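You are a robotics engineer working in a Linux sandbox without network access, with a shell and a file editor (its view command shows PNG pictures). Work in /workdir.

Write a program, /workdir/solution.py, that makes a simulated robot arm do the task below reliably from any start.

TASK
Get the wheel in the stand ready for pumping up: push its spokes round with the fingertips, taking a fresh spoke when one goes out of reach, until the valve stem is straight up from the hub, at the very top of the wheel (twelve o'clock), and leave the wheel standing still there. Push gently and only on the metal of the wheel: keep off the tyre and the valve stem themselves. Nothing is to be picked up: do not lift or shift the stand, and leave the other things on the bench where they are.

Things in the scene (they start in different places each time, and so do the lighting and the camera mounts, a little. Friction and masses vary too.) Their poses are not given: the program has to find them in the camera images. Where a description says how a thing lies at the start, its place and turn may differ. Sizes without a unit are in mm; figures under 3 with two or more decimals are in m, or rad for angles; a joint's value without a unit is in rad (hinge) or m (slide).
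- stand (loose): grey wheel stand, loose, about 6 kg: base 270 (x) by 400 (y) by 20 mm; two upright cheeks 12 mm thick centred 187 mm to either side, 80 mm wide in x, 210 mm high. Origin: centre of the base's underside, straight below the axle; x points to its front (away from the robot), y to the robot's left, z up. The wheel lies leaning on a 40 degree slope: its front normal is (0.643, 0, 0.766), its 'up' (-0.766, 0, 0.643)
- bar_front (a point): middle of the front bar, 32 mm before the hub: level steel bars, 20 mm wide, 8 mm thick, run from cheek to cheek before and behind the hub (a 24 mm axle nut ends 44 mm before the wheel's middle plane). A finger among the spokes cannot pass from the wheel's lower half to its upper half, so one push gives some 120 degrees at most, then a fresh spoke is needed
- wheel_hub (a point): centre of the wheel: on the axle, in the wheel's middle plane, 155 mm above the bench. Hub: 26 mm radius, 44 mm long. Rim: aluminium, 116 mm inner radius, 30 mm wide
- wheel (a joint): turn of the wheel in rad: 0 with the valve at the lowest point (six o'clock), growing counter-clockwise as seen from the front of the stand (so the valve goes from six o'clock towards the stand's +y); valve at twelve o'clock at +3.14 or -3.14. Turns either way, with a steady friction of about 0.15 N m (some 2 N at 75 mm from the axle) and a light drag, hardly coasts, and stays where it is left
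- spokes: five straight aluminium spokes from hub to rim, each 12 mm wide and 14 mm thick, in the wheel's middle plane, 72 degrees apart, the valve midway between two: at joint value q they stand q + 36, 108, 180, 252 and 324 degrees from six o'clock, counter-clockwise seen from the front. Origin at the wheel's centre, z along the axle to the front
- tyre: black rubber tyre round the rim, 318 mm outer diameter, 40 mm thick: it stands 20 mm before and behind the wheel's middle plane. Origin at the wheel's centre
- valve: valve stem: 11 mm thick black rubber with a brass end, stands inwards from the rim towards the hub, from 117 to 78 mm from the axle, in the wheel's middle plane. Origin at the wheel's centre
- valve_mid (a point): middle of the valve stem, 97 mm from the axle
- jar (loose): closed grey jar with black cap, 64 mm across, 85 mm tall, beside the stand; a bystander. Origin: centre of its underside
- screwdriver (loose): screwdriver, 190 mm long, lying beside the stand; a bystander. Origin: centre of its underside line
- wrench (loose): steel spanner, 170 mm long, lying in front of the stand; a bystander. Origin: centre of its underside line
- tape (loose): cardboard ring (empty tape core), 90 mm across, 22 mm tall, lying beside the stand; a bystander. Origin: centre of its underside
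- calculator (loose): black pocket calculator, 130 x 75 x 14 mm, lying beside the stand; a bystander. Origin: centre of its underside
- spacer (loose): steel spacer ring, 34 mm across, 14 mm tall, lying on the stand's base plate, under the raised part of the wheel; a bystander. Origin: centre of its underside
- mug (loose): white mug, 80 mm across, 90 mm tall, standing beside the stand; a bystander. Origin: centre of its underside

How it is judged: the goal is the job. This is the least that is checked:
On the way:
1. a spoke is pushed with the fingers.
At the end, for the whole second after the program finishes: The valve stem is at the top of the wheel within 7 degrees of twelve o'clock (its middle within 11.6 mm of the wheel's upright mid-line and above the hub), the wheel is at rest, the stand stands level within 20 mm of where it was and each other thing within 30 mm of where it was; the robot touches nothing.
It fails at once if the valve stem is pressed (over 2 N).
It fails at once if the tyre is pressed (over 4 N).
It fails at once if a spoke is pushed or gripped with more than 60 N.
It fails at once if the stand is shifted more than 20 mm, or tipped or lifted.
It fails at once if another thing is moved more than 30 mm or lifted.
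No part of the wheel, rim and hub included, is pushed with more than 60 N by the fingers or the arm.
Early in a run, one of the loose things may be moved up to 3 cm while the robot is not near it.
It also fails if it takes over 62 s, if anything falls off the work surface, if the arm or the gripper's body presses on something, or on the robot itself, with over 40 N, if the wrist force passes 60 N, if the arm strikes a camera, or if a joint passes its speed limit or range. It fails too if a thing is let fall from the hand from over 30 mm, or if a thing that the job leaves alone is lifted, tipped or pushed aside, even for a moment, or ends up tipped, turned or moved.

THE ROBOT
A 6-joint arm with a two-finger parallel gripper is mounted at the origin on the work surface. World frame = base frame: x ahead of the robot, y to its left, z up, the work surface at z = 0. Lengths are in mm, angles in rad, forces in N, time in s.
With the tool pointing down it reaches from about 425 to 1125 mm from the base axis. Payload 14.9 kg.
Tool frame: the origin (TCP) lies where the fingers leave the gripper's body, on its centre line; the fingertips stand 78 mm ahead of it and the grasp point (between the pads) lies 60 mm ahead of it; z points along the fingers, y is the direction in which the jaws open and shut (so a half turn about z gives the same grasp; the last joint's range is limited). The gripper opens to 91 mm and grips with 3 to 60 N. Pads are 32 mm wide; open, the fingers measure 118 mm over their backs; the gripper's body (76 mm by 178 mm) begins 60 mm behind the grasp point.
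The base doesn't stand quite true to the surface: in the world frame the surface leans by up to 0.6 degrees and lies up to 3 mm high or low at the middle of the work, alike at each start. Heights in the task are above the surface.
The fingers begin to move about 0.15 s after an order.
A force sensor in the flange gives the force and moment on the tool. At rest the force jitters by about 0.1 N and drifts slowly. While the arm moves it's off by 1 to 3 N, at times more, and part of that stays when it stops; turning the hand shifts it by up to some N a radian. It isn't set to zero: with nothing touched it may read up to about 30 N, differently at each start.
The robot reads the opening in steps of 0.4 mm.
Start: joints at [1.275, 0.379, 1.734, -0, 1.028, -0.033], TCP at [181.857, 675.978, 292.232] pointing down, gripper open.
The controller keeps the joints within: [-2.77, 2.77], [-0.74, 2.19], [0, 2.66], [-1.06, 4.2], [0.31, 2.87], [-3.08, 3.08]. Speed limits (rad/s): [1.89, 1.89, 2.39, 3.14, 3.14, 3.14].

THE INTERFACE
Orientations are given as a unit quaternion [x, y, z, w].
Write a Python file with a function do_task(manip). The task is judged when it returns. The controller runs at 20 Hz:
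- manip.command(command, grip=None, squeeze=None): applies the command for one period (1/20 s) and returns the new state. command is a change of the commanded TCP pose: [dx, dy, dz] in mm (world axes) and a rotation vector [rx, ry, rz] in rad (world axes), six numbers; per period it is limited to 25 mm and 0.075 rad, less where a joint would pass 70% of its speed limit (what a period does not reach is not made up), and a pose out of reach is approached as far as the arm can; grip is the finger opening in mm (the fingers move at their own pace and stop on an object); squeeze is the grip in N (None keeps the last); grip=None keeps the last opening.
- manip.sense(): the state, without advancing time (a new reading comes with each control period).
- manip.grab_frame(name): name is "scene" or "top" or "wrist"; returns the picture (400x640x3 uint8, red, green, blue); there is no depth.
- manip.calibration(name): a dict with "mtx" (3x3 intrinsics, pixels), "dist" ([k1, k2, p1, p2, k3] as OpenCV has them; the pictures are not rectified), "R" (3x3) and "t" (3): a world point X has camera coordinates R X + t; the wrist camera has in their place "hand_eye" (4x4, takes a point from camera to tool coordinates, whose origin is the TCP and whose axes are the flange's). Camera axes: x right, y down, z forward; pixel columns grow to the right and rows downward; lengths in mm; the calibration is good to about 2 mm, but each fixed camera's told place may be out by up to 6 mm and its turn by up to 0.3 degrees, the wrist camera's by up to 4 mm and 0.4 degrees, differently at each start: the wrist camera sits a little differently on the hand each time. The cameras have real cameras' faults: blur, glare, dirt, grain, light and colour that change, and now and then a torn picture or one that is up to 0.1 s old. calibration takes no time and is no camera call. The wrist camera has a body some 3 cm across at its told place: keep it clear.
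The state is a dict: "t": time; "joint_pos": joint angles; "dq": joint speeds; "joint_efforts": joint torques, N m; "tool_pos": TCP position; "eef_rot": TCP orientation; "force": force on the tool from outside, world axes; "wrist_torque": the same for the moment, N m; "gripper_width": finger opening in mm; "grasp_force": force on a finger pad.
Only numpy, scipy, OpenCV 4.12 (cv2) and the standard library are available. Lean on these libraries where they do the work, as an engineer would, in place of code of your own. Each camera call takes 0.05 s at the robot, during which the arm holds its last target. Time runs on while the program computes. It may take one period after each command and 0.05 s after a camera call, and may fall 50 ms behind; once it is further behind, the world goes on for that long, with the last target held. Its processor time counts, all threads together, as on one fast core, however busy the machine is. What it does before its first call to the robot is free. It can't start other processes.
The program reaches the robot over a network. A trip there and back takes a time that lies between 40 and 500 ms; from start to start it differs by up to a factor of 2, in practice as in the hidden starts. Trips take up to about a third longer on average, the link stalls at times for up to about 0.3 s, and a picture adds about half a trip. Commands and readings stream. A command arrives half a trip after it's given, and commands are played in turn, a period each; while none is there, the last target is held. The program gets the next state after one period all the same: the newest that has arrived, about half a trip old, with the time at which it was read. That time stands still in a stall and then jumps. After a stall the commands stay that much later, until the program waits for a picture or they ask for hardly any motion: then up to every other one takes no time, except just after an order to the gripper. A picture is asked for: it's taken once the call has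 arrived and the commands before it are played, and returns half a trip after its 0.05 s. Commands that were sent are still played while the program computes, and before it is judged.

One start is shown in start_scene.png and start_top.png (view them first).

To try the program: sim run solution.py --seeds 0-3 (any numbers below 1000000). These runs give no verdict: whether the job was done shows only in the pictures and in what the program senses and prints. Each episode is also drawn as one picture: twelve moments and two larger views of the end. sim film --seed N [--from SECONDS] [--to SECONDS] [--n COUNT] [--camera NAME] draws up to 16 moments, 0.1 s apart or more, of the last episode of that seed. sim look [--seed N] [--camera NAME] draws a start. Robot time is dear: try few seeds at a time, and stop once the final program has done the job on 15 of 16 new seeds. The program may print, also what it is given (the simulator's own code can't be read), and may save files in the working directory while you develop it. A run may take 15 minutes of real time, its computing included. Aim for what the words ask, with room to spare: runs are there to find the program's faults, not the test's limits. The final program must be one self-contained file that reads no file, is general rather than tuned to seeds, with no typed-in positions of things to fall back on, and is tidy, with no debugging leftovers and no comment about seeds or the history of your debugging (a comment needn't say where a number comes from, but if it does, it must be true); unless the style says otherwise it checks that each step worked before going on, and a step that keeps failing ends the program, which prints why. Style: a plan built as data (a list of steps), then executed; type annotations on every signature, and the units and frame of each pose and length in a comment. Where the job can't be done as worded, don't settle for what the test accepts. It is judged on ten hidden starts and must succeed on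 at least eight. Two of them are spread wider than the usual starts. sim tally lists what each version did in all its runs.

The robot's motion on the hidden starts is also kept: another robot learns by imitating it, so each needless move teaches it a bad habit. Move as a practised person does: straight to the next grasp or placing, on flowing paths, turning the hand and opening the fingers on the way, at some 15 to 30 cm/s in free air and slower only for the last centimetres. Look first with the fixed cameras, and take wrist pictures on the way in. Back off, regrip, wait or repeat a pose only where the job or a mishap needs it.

View /workdir/start_scene.png

View /workdir/start_top.png

```bash
cd /workdir; ls -la; sim --help; sim run --help; sim look --help; sim film --help; nproc; python3 -V
```

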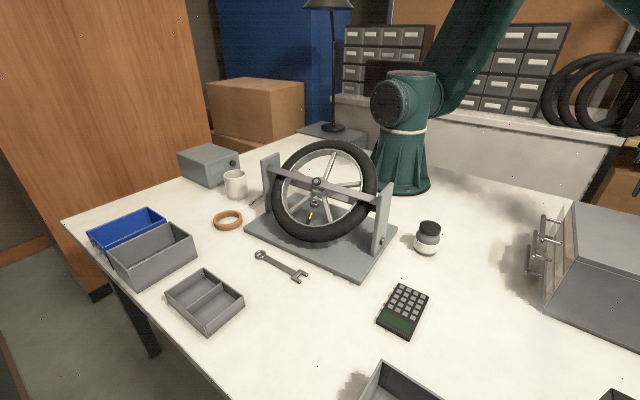

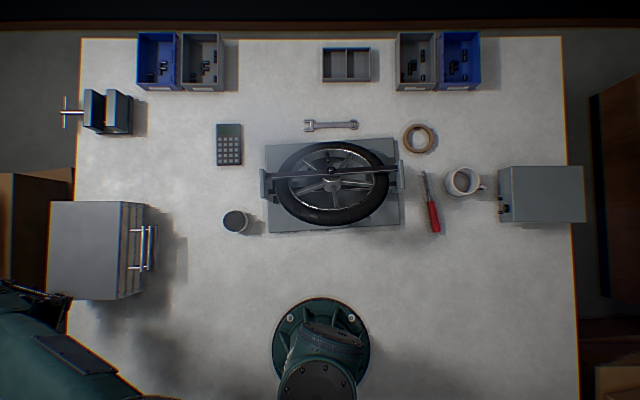

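```text
total 692
drwxr-xr-x  3 agent agent   4096 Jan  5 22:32 .
drwxr-xr-x 23 root  root    4096 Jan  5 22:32 ..
drwxr-xr-x  2 agent agent   4096 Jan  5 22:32 pics
-rw-r--r--  1 agent agent 404998 Jan  1  1970 start_scene.png
-rw-r--r--  1 agent agent 289576 Jan  1  1970 start_top.png
usage: sim [-h] {run,look,film,tally} ...

positional arguments:
  {run,look,film,tally}

options:
  -h, --help            show this help message and exit
usage: sim run [-h] [--seeds SEEDS] [--film] program

positional arguments:
  program

options:
  -h, --help     show this help message and exit
  --seeds SEEDS
  --film
usage: sim look [-h] [--seed SEED] [--camera CAMERA]

options:
  -h, --help       show this help message and exit
  --seed SEED
  --camera CAMERA
usage: sim film [-h] [--seed SEED] [--from START] [--to STOP] [--n N]
                [--camera CAMERA]

options:
  -h, --help       show this help message and exit
  --seed SEED
  --from START
  --to STOP
  --n N
  --camera CAMERA
4
Python 3.13.15
```

```bash
cd /workdir; mkdir -p d; cat > probe.py <<'E'
import numpy as np, cv2, pickle, time
def do_task(manip):
    s=manip.sense(); print(s)
    d={'s':s}
    for n in ['scene','top','wrist']:
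        d[n]=manip.grab_frame(n); d['c'+n]=manip.calibration(n); print(n,d['c'+n],manip.sense()['t'])
    d['scene2']=manip.grab_frame('scene');d['top2']=manip.grab_frame('top')
    key=int(abs(d['cscene']['t'][0])*1000)%100000
    print('key',key)
    pickle.dump(d,open(f'd/p{key}.pkl','wb'))
E
sim run probe.py --seeds 0-1; ls d pics; sim tally
python3 -c "
import cv2
a=cv2.imread('start_scene.png')[120:300,220:420];b=cv2.imread('start_top.png')[100:280,230:430]
cv2.imwrite('z.png',cv2.resize(cv2.hconcat([a,b]),None,fx=4,fy=4,interpolation=cv2.INTER_CUBIC))"
```

View /workdir/z.png

```text
seed 0: ran (2.17 s)
  peaks (forces smoothed over 0.04 s; joint_speed as a share of its limit): {'wrist_N': 0.07, 'joint_speed': 0.0}
  printed:
    {'t': 0.0, 'joint_pos': array([ 1.27469578e+00,  3.79409379e-01,  1.73478680e+00, -1.54467873e-06,
            1.02849680e+00, -3.33112225e-02]), 'dq': array([ 0.00075184,  0.00010834, -0.00156226, -0.00034903, -0.00355452,
           -0.00025775]), 'joint_efforts': array([-1.98354131e-02, -7.66007091e+01, -4.32706035e+01,  5.91740922e-02,
            5.72654055e-02,  9.91413594e-04]), 'tool_pos': array([181.76400181, 675.66351528, 291.58465313]), 'eef_rot': array([ 1.31016496e-01,  9.91380036e-01, -5.42827089e-04, -8.95537835e-05]), 'force': array([  7.81801552,  15.07191307, -25.24836798]), 'wrist_torque': array([ 0.72379336, -0.3940705 , -0.00965766]), 'grasp_force': 0.0, 'gripper_width': 91.125}
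    scene {'mtx': array([[280.59259259,   0.        , 319.5       ],
           [  0.        , 280.59259259, 199.5       ],
           [  0.        ,   0.        ,   1.        ]]), 'dist': array([ 0.003 , -0.0001,  0.    ,  0.    ,  0.    ]), 'R': array([[-0.59290341,  0.80518639,  0.01184993],
           [ 0.45902985,  0.35002649, -0.81656173],
           [-0.66163218, -0.47870276, -0.57713649]]), 't': array([ 314.92215886, -134.78168358, 1186.48000635])} 0.1333
    top {'mtx': array([[477. ,   0. , 327. ],
           [  0. , 477. , 173.9],
           [  0. ,   0. ,   1. ]]), 'dist': array([ 0.16, -0.22,  0.  ,  0.  ,  0.  ]), 'R': array([[-0.00733735, -0.99996675, -0.00355731],
           [-0.99343386,  0.00769549, -0.11414875],
           [ 0.11417233,  0.00269641, -0.9934573 ]]), 't': array([ -26.64552391,  535.19585633, 1415.26458471])} 0.2667
    wrist {'mtx': array([[363.04166667,   0.        , 321.50833333],
           [  0.        , 362.58333333, 200.83333333],
           [  0.        ,   0.        ,   1.        ]]), 'dist': array([-5.357e-02,  5.939e-02, -7.800e-04, -1.000e-05, -2.017e-02]), 'hand_eye': array([[-2.39785442e-04, -9.59617627e-01, -2.81307576e-01,
             7.95133447e+01],
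           [ 9.99999788e-01, -5.98725899e-05, -6.48153886e-04,
             5.69700830e+00],
           [ 6.05137281e-04, -2.81307671e-01,  9.59617438e-01,
            -9.27906873e+01],
           [ 0.00000000e+00,  0.00000000e+00,  0.00000000e+00,
             1.00000000e+00]])} 0.4833
    key 14922
seed 1: ran (1.89 s)
  peaks (forces smoothed over 0.04 s; joint_speed as a share of its limit): {'wrist_N': 0.07, 'joint_speed': 0.0}
  printed:
    {'t': 0.0, 'joint_pos': array([ 1.27470101e+00,  3.79414177e-01,  1.73477950e+00, -6.75600175e-06,
            1.02849828e+00, -3.32973744e-02]), 'dq': array([-0.00011132,  0.0007168 , -0.00137816,  0.00011851, -0.00115262,
            0.00083136]), 'joint_efforts': array([-1.90464986e-02, -7.66054797e+01, -4.32688030e+01,  5.97143637e-02,
            6.12855381e-02,  2.92403831e-03]), 'tool_pos': array([181.76230472, 675.66758588, 291.58491449]), 'eef_rot': array([ 1.31019431e-01,  9.91379648e-01, -5.42688509e-04, -8.72637498e-05]), 'force': array([  2.25707966, -14.33592017,  -6.50975424]), 'wrist_torque': array([-0.11668397, -0.09468849,  0.1888198 ]), 'grasp_force': 0.0, 'gripper_width': 91.125}
    scene {'mtx': array([[280.59259259,   0.        , 319.5       ],
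           [  0.        , 280.59259259, 199.5       ],
           [  0.        ,   0.        ,   1.        ]]), 'dist': array([ 0.003 , -0.0001,  0.    ,  0.    ,  0.    ]), 'R': array([[-0.55833973,  0.82955159,  0.01004514],
           [ 0.45742921,  0.31793449, -0.83046745],
           [-0.69210929, -0.45908803, -0.55697659]]), 't': array([ 293.07677365, -138.2616386 , 1170.26055057])} 0.0917
    top {'mtx': array([[477. ,   0. , 327. ],
           [  0. , 477. , 173.9],
           [  0. ,   0. ,   1. ]]), 'dist': array([ 0.16, -0.22,  0.  ,  0.  ,  0.  ]), 'R': array([[-0.02038979, -0.99976284, -0.00764927],
           [-0.9924596 ,  0.02116457, -0.12073112],
           [ 0.12086439,  0.00512991, -0.99265577]]), 't': array([  -5.87186084,  529.09653293, 1435.45932377])} 0.225
    wrist {'mtx': array([[363.04166667,   0.        , 321.50833333],
           [  0.        , 362.58333333, 200.83333333],
           [  0.        ,   0.        ,   1.        ]]), 'dist': array([-5.357e-02,  5.939e-02, -7.800e-04, -1.000e-05, -2.017e-02]), 'hand_eye': array([[-2.39785442e-04, -9.59617627e-01, -2.81307576e-01,
             7.95132652e+01],
           [ 9.99999788e-01, -5.98725899e-05, -6.48153886e-04,
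             5.69831328e+00],
           [ 6.05137281e-04, -2.81307671e-01,  9.59617438e-01,
            -9.27922719e+01],
           [ 0.00000000e+00,  0.00000000e+00,  0.00000000e+00,
             1.00000000e+00]])} 0.3417
    key 93076
2 run
d:
p14922.pkl
p93076.pkl

pics:
version 1, probe.py: 2 runs, on seeds 0-1; peak wrist force 0 N, highest fall 0 mm, largest shift of a thing to be left alone 0 mm
The program as it stands hasn't run.
```

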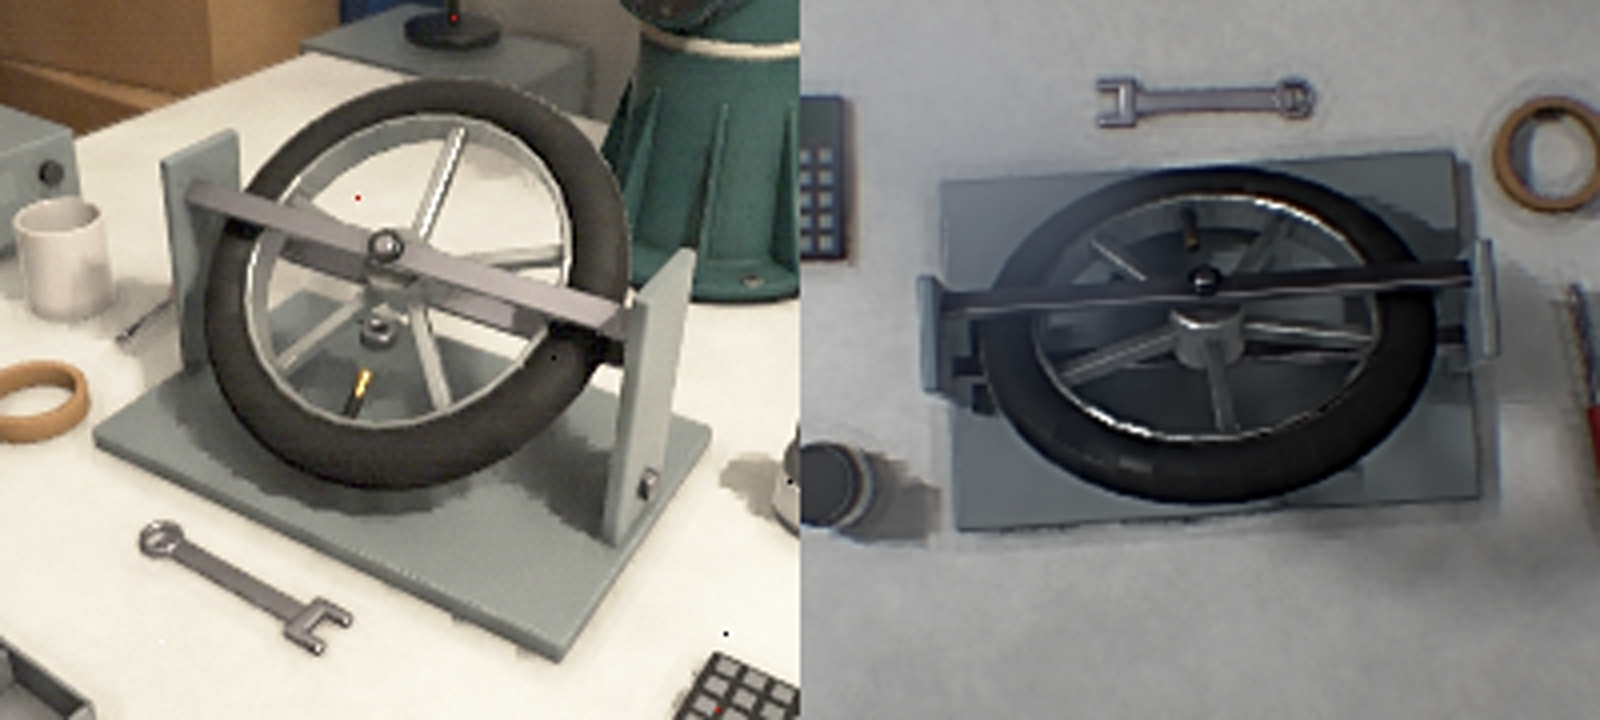

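```bash
cd /workdir; for s in 0 1 2 3 4 5 6 7 8 9 10 11; do sim look --seed $s --camera scene;  sim look --seed $s --camera top; done; sim look --seed 0 --camera wrist; ls pics
```

```text
picture: /workdir/pics/look_1.png
picture: /workdir/pics/look_2.png
picture: /workdir/pics/look_3.png
picture: /workdir/pics/look_4.png
picture: /workdir/pics/look_5.png
picture: /workdir/pics/look_6.png
picture: /workdir/pics/look_7.png
picture: /workdir/pics/look_8.png
picture: /workdir/pics/look_9.png
picture: /workdir/pics/look_10.png
picture: /workdir/pics/look_11.png
picture: /workdir/pics/look_12.png
picture: /workdir/pics/look_13.png
picture: /workdir/pics/look_14.png
picture: /workdir/pics/look_15.png
picture: /workdir/pics/look_16.png
picture: /workdir/pics/look_17.png
picture: /workdir/pics/look_18.png
picture: /workdir/pics/look_19.png
picture: /workdir/pics/look_20.png
picture: /workdir/pics/look_21.png
picture: /workdir/pics/look_22.png
picture: /workdir/pics/look_23.png
picture: /workdir/pics/look_24.png
picture: /workdir/pics/look_25.png
look_1.png
look_10.png
look_11.png
look_12.png
look_13.png
look_14.png
look_15.png
look_16.png
look_17.png
look_18.png
look_19.png
look_2.png
look_20.png
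look_21.png
look_22.png
look_23.png
look_24.png
look_25.png
look_3.png
look_4.png
look_5.png
look_6.png
look_7.png
look_8.png
look_9.png
```

```bash
cd /workdir; python3 -c "
import cv2,numpy as np
print(cv2.imread('pics/look_1.png').shape)
S=[cv2.imread(f'pics/look_{2*i+1}.png') for i in range(12)];T=[cv2.imread(f'pics/look_{2*i+2}.png') for i in range(12)]
k=S[0].shape[1]/640
def g(L,y,x): 
    L=[cv2.resize(a[int(y*k):int((y+200)*k),int(x*k):int((x+240)*k)],(480,400),interpolation=cv2.INTER_CUBIC) for a in L]
    return cv2.vconcat([cv2.hconcat(L[i:i+4]) for i in (0,4,8)])
cv2.imwrite('z.png',g(S,110,200));cv2.imwrite('z2.png',g(T,80,200))"
```

View /workdir/z.png

View /workdir/z2.png

View /workdir/pics/look_25.png

```text
(400, 640, 3)
```

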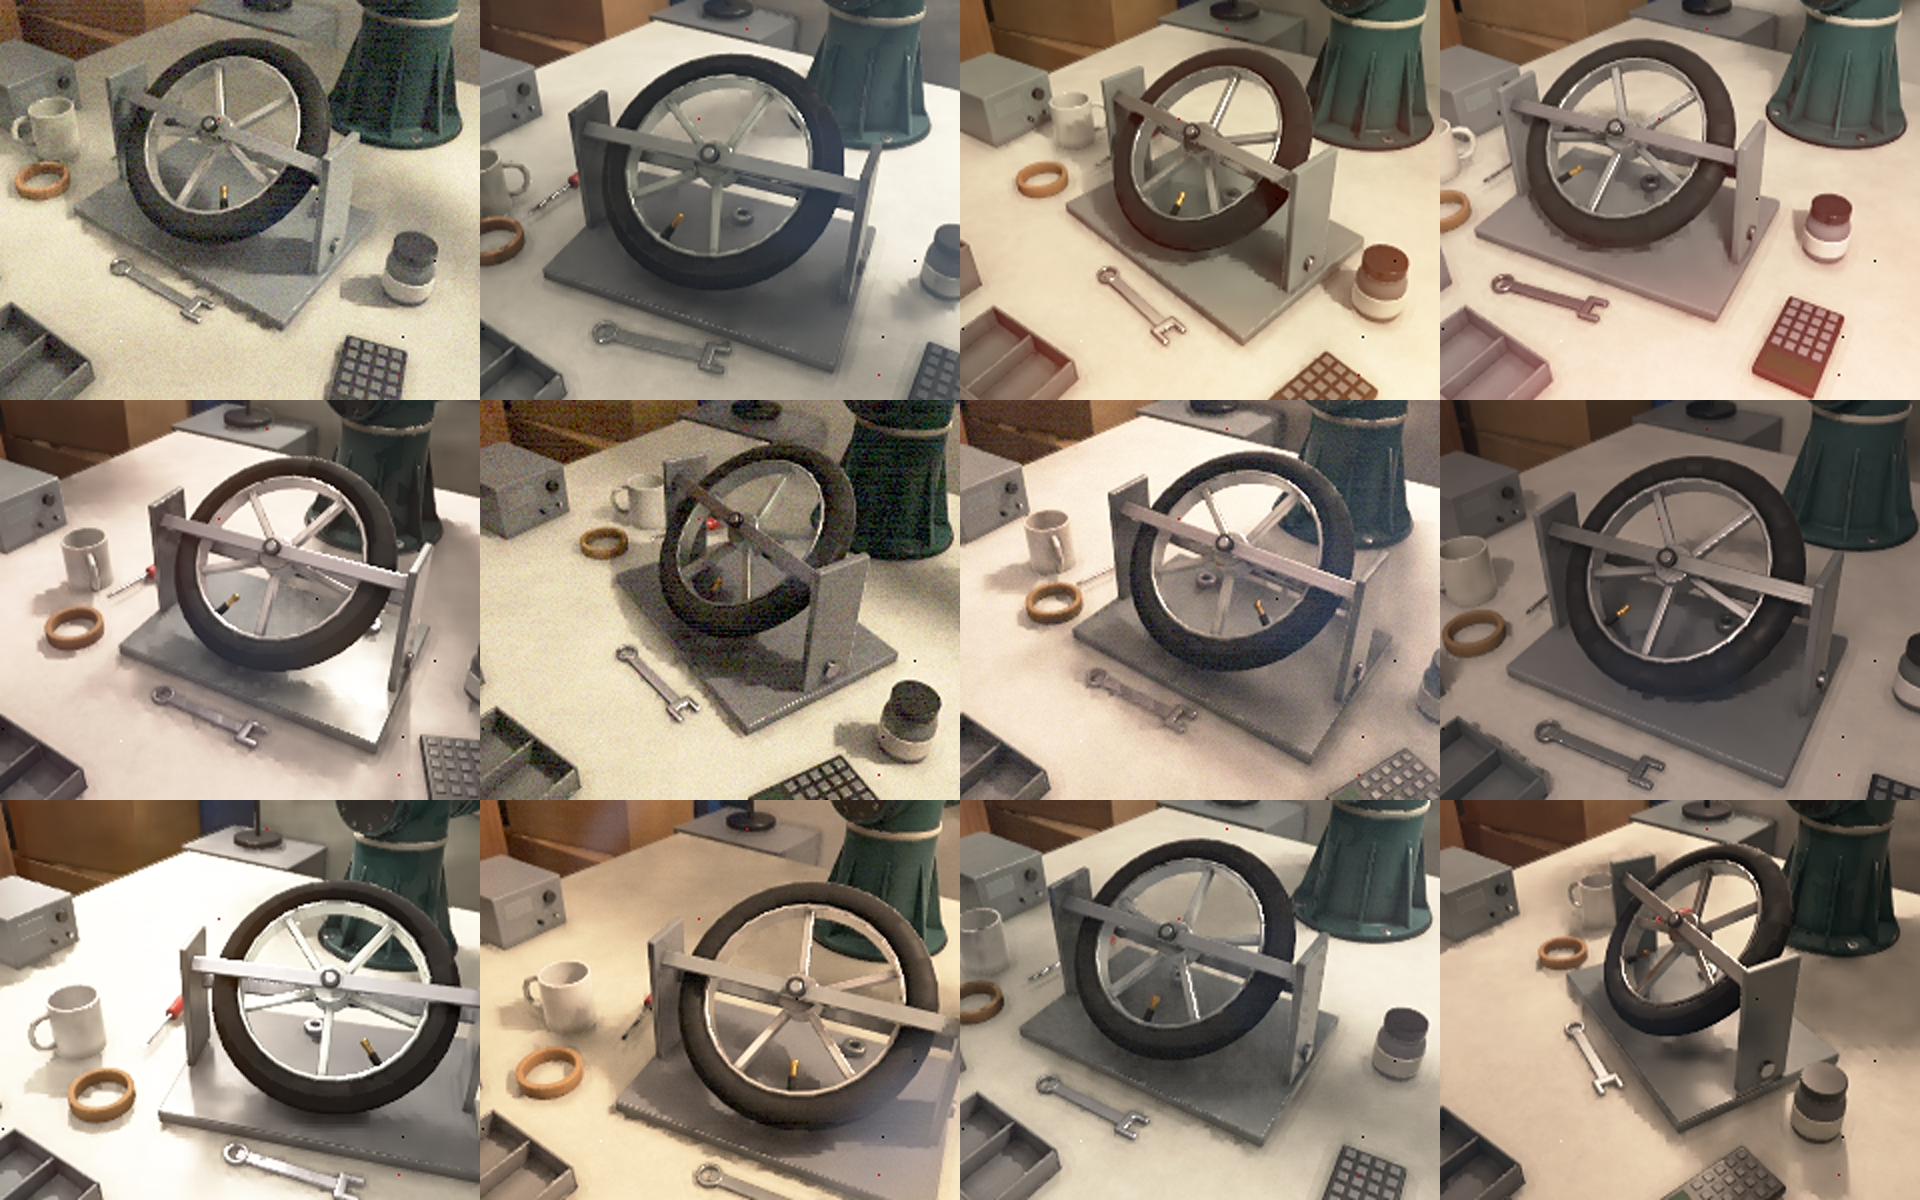

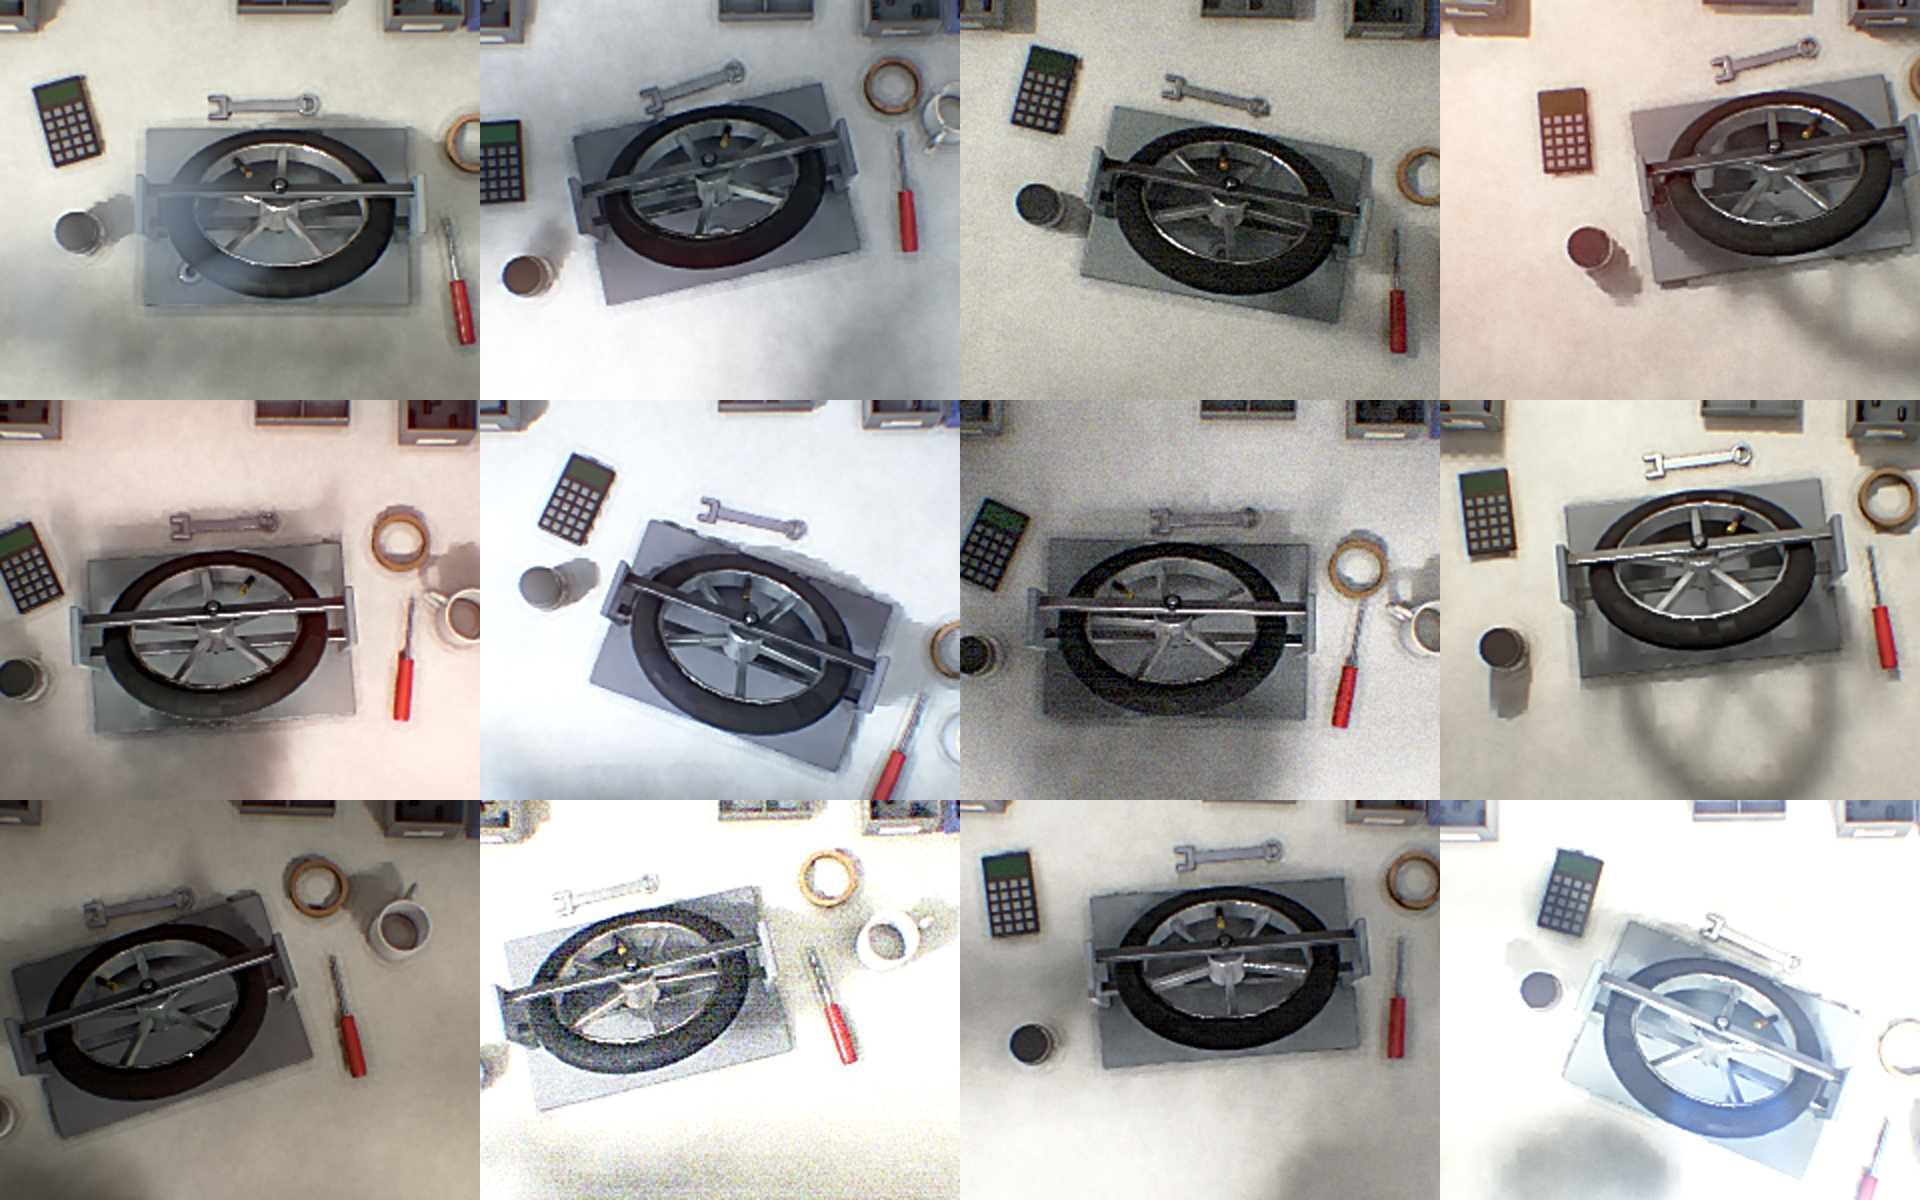

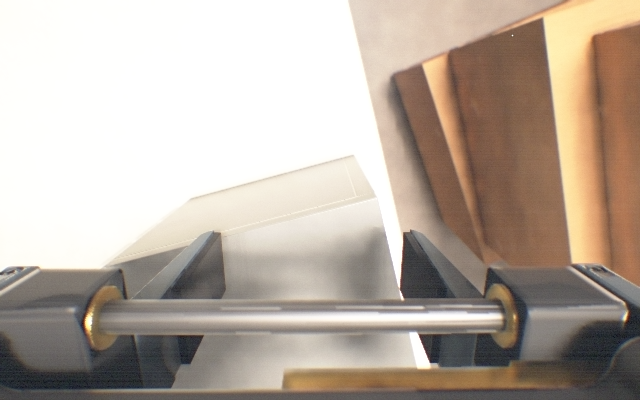

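```bash
cd /workdir; cat > lib0.py <<'E'
import numpy as np, cv2, pickle, time
from scipy.spatial.transform import Rotation as Rot
S,C=np.sin(np.radians(40)),np.cos(np.radians(40))
# wheel frame: x to six o'clock, y stand +y, z front normal
W=np.array([[C,0,S],[0,1,0],[-S,0,C]])
def P_of(c): return c['mtx']@np.c_[c['R'],c['t']]
def proj(P,X):
    h=X@P[:,:3].T+P[:,3]; return h[...,:2]/h[...,2:]
def rz(a): return Rot.from_euler('z',a).as_matrix()
def ring(r,z,n=24):
    a=np.arange(n)*2*np.pi/n; return np.c_[r*np.cos(a),r*np.sin(a),np.full(n,z)]
def coarse(views,xs,ys,yaws):
    pts=np.concatenate([ring(139,5),ring(175,0),ring(108,5)])@W.T+[0,0,155]
    g=np.stack(np.meshgrid(xs,ys,[0],indexing='ij'),-1).reshape(-1,3)
    best=(-9,)
    for a in yaws:
        X=(g[:,None]+pts@rz(a).T).astype(np.float32); sc=0
        for L,P in views:
            uv=proj(P.astype(np.float32),X)
            v=cv2.remap(L,uv,None,cv2.INTER_LINEAR,borderMode=cv2.BORDER_REPLICATE).reshape(len(g),3,-1)
            sc=sc+np.clip(np.minimum(v[:,1],v[:,2])-v[:,0],-.5,.5).mean(1)
        i=sc.argmax()
        if sc[i]>best[0]: best=(sc[i],g[i,0],g[i,1],a)
    return best
def prep(img,c):
    u=cv2.undistort(img,c['mtx'],c['dist'])
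    return np.log(cv2.GaussianBlur(u.astype(np.float32).mean(2),(0,0),1.2)+10),P_of(c)
def find(d):
    v=[prep(d[n],d['c'+n]) for n in('scene','top')]
    b=coarse(v,np.arange(350,850,15),np.arange(-300,300,15),np.radians(np.arange(-50,51,10)))
    return coarse(v,b[1]+np.arange(-15,16,3),b[2]+np.arange(-15,16,3),b[3]+np.radians(np.arange(-12,13,2)))
E
cat > t0.py <<'E'
from lib0 import *
import glob
rows=[]
for f in sorted(glob.glob('d/p*.pkl')):
    d=pickle.load(open(f,'rb'));t=time.time();b=find(d);print(b,time.time()-t)
    row=[]
    for n in('scene','top'):
        c=d['c'+n];print(-c['R'].T@c['t'])
        u=cv2.resize(cv2.undistort(d[n],c['mtx'],c['dist'])[...,::-1],None,fx=4,fy=4,interpolation=cv2.INTER_CUBIC)
        pts=np.r_[np.r_[ring(159,0,60),ring(116,15,60),[[0,0,44]]]@W.T+[0,0,155],[[x,y,20] for x in(-135,135) for y in(-200,200)],[[x,y,210] for x in(-40,40) for y in(-187,187)]]
        uv=proj(P_of(c),pts@rz(b[3]).T+[b[1],b[2],0])*4+1.5
        for p in uv: cv2.circle(u,tuple(int(x) for x in p),2,(0,0,255),-1)
        m=uv.mean(0).astype(int);row.append(u[m[1]-300:m[1]+340,m[0]-400:m[0]+400])
    rows.append(cv2.hconcat(row))
cv2.imwrite('z.png',cv2.vconcat(rows))
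cv2.imwrite('z2.png',cv2.resize(cv2.vconcat([d['scene'],d['top']])[...,::-1],None,fx=2,fy=2))
E
python3 t0.py
```

View /workdir/z.png

View /workdir/z2.png

```text
(np.float32(0.8422546), np.int64(500), np.int64(-72), np.float64(0.0)) 0.11181759834289551
[1033.60058992  361.57737659  570.97153616]
[ 369.90212374  -34.57936316 1467.00208582]
(np.float32(0.8108444), np.int64(533), np.int64(12), np.float64(0.17453292519943295)) 0.11136627197265625
[1036.82951387  338.08844847  534.04193877]
[ 351.49129697  -24.43234143 1488.75048915]
```

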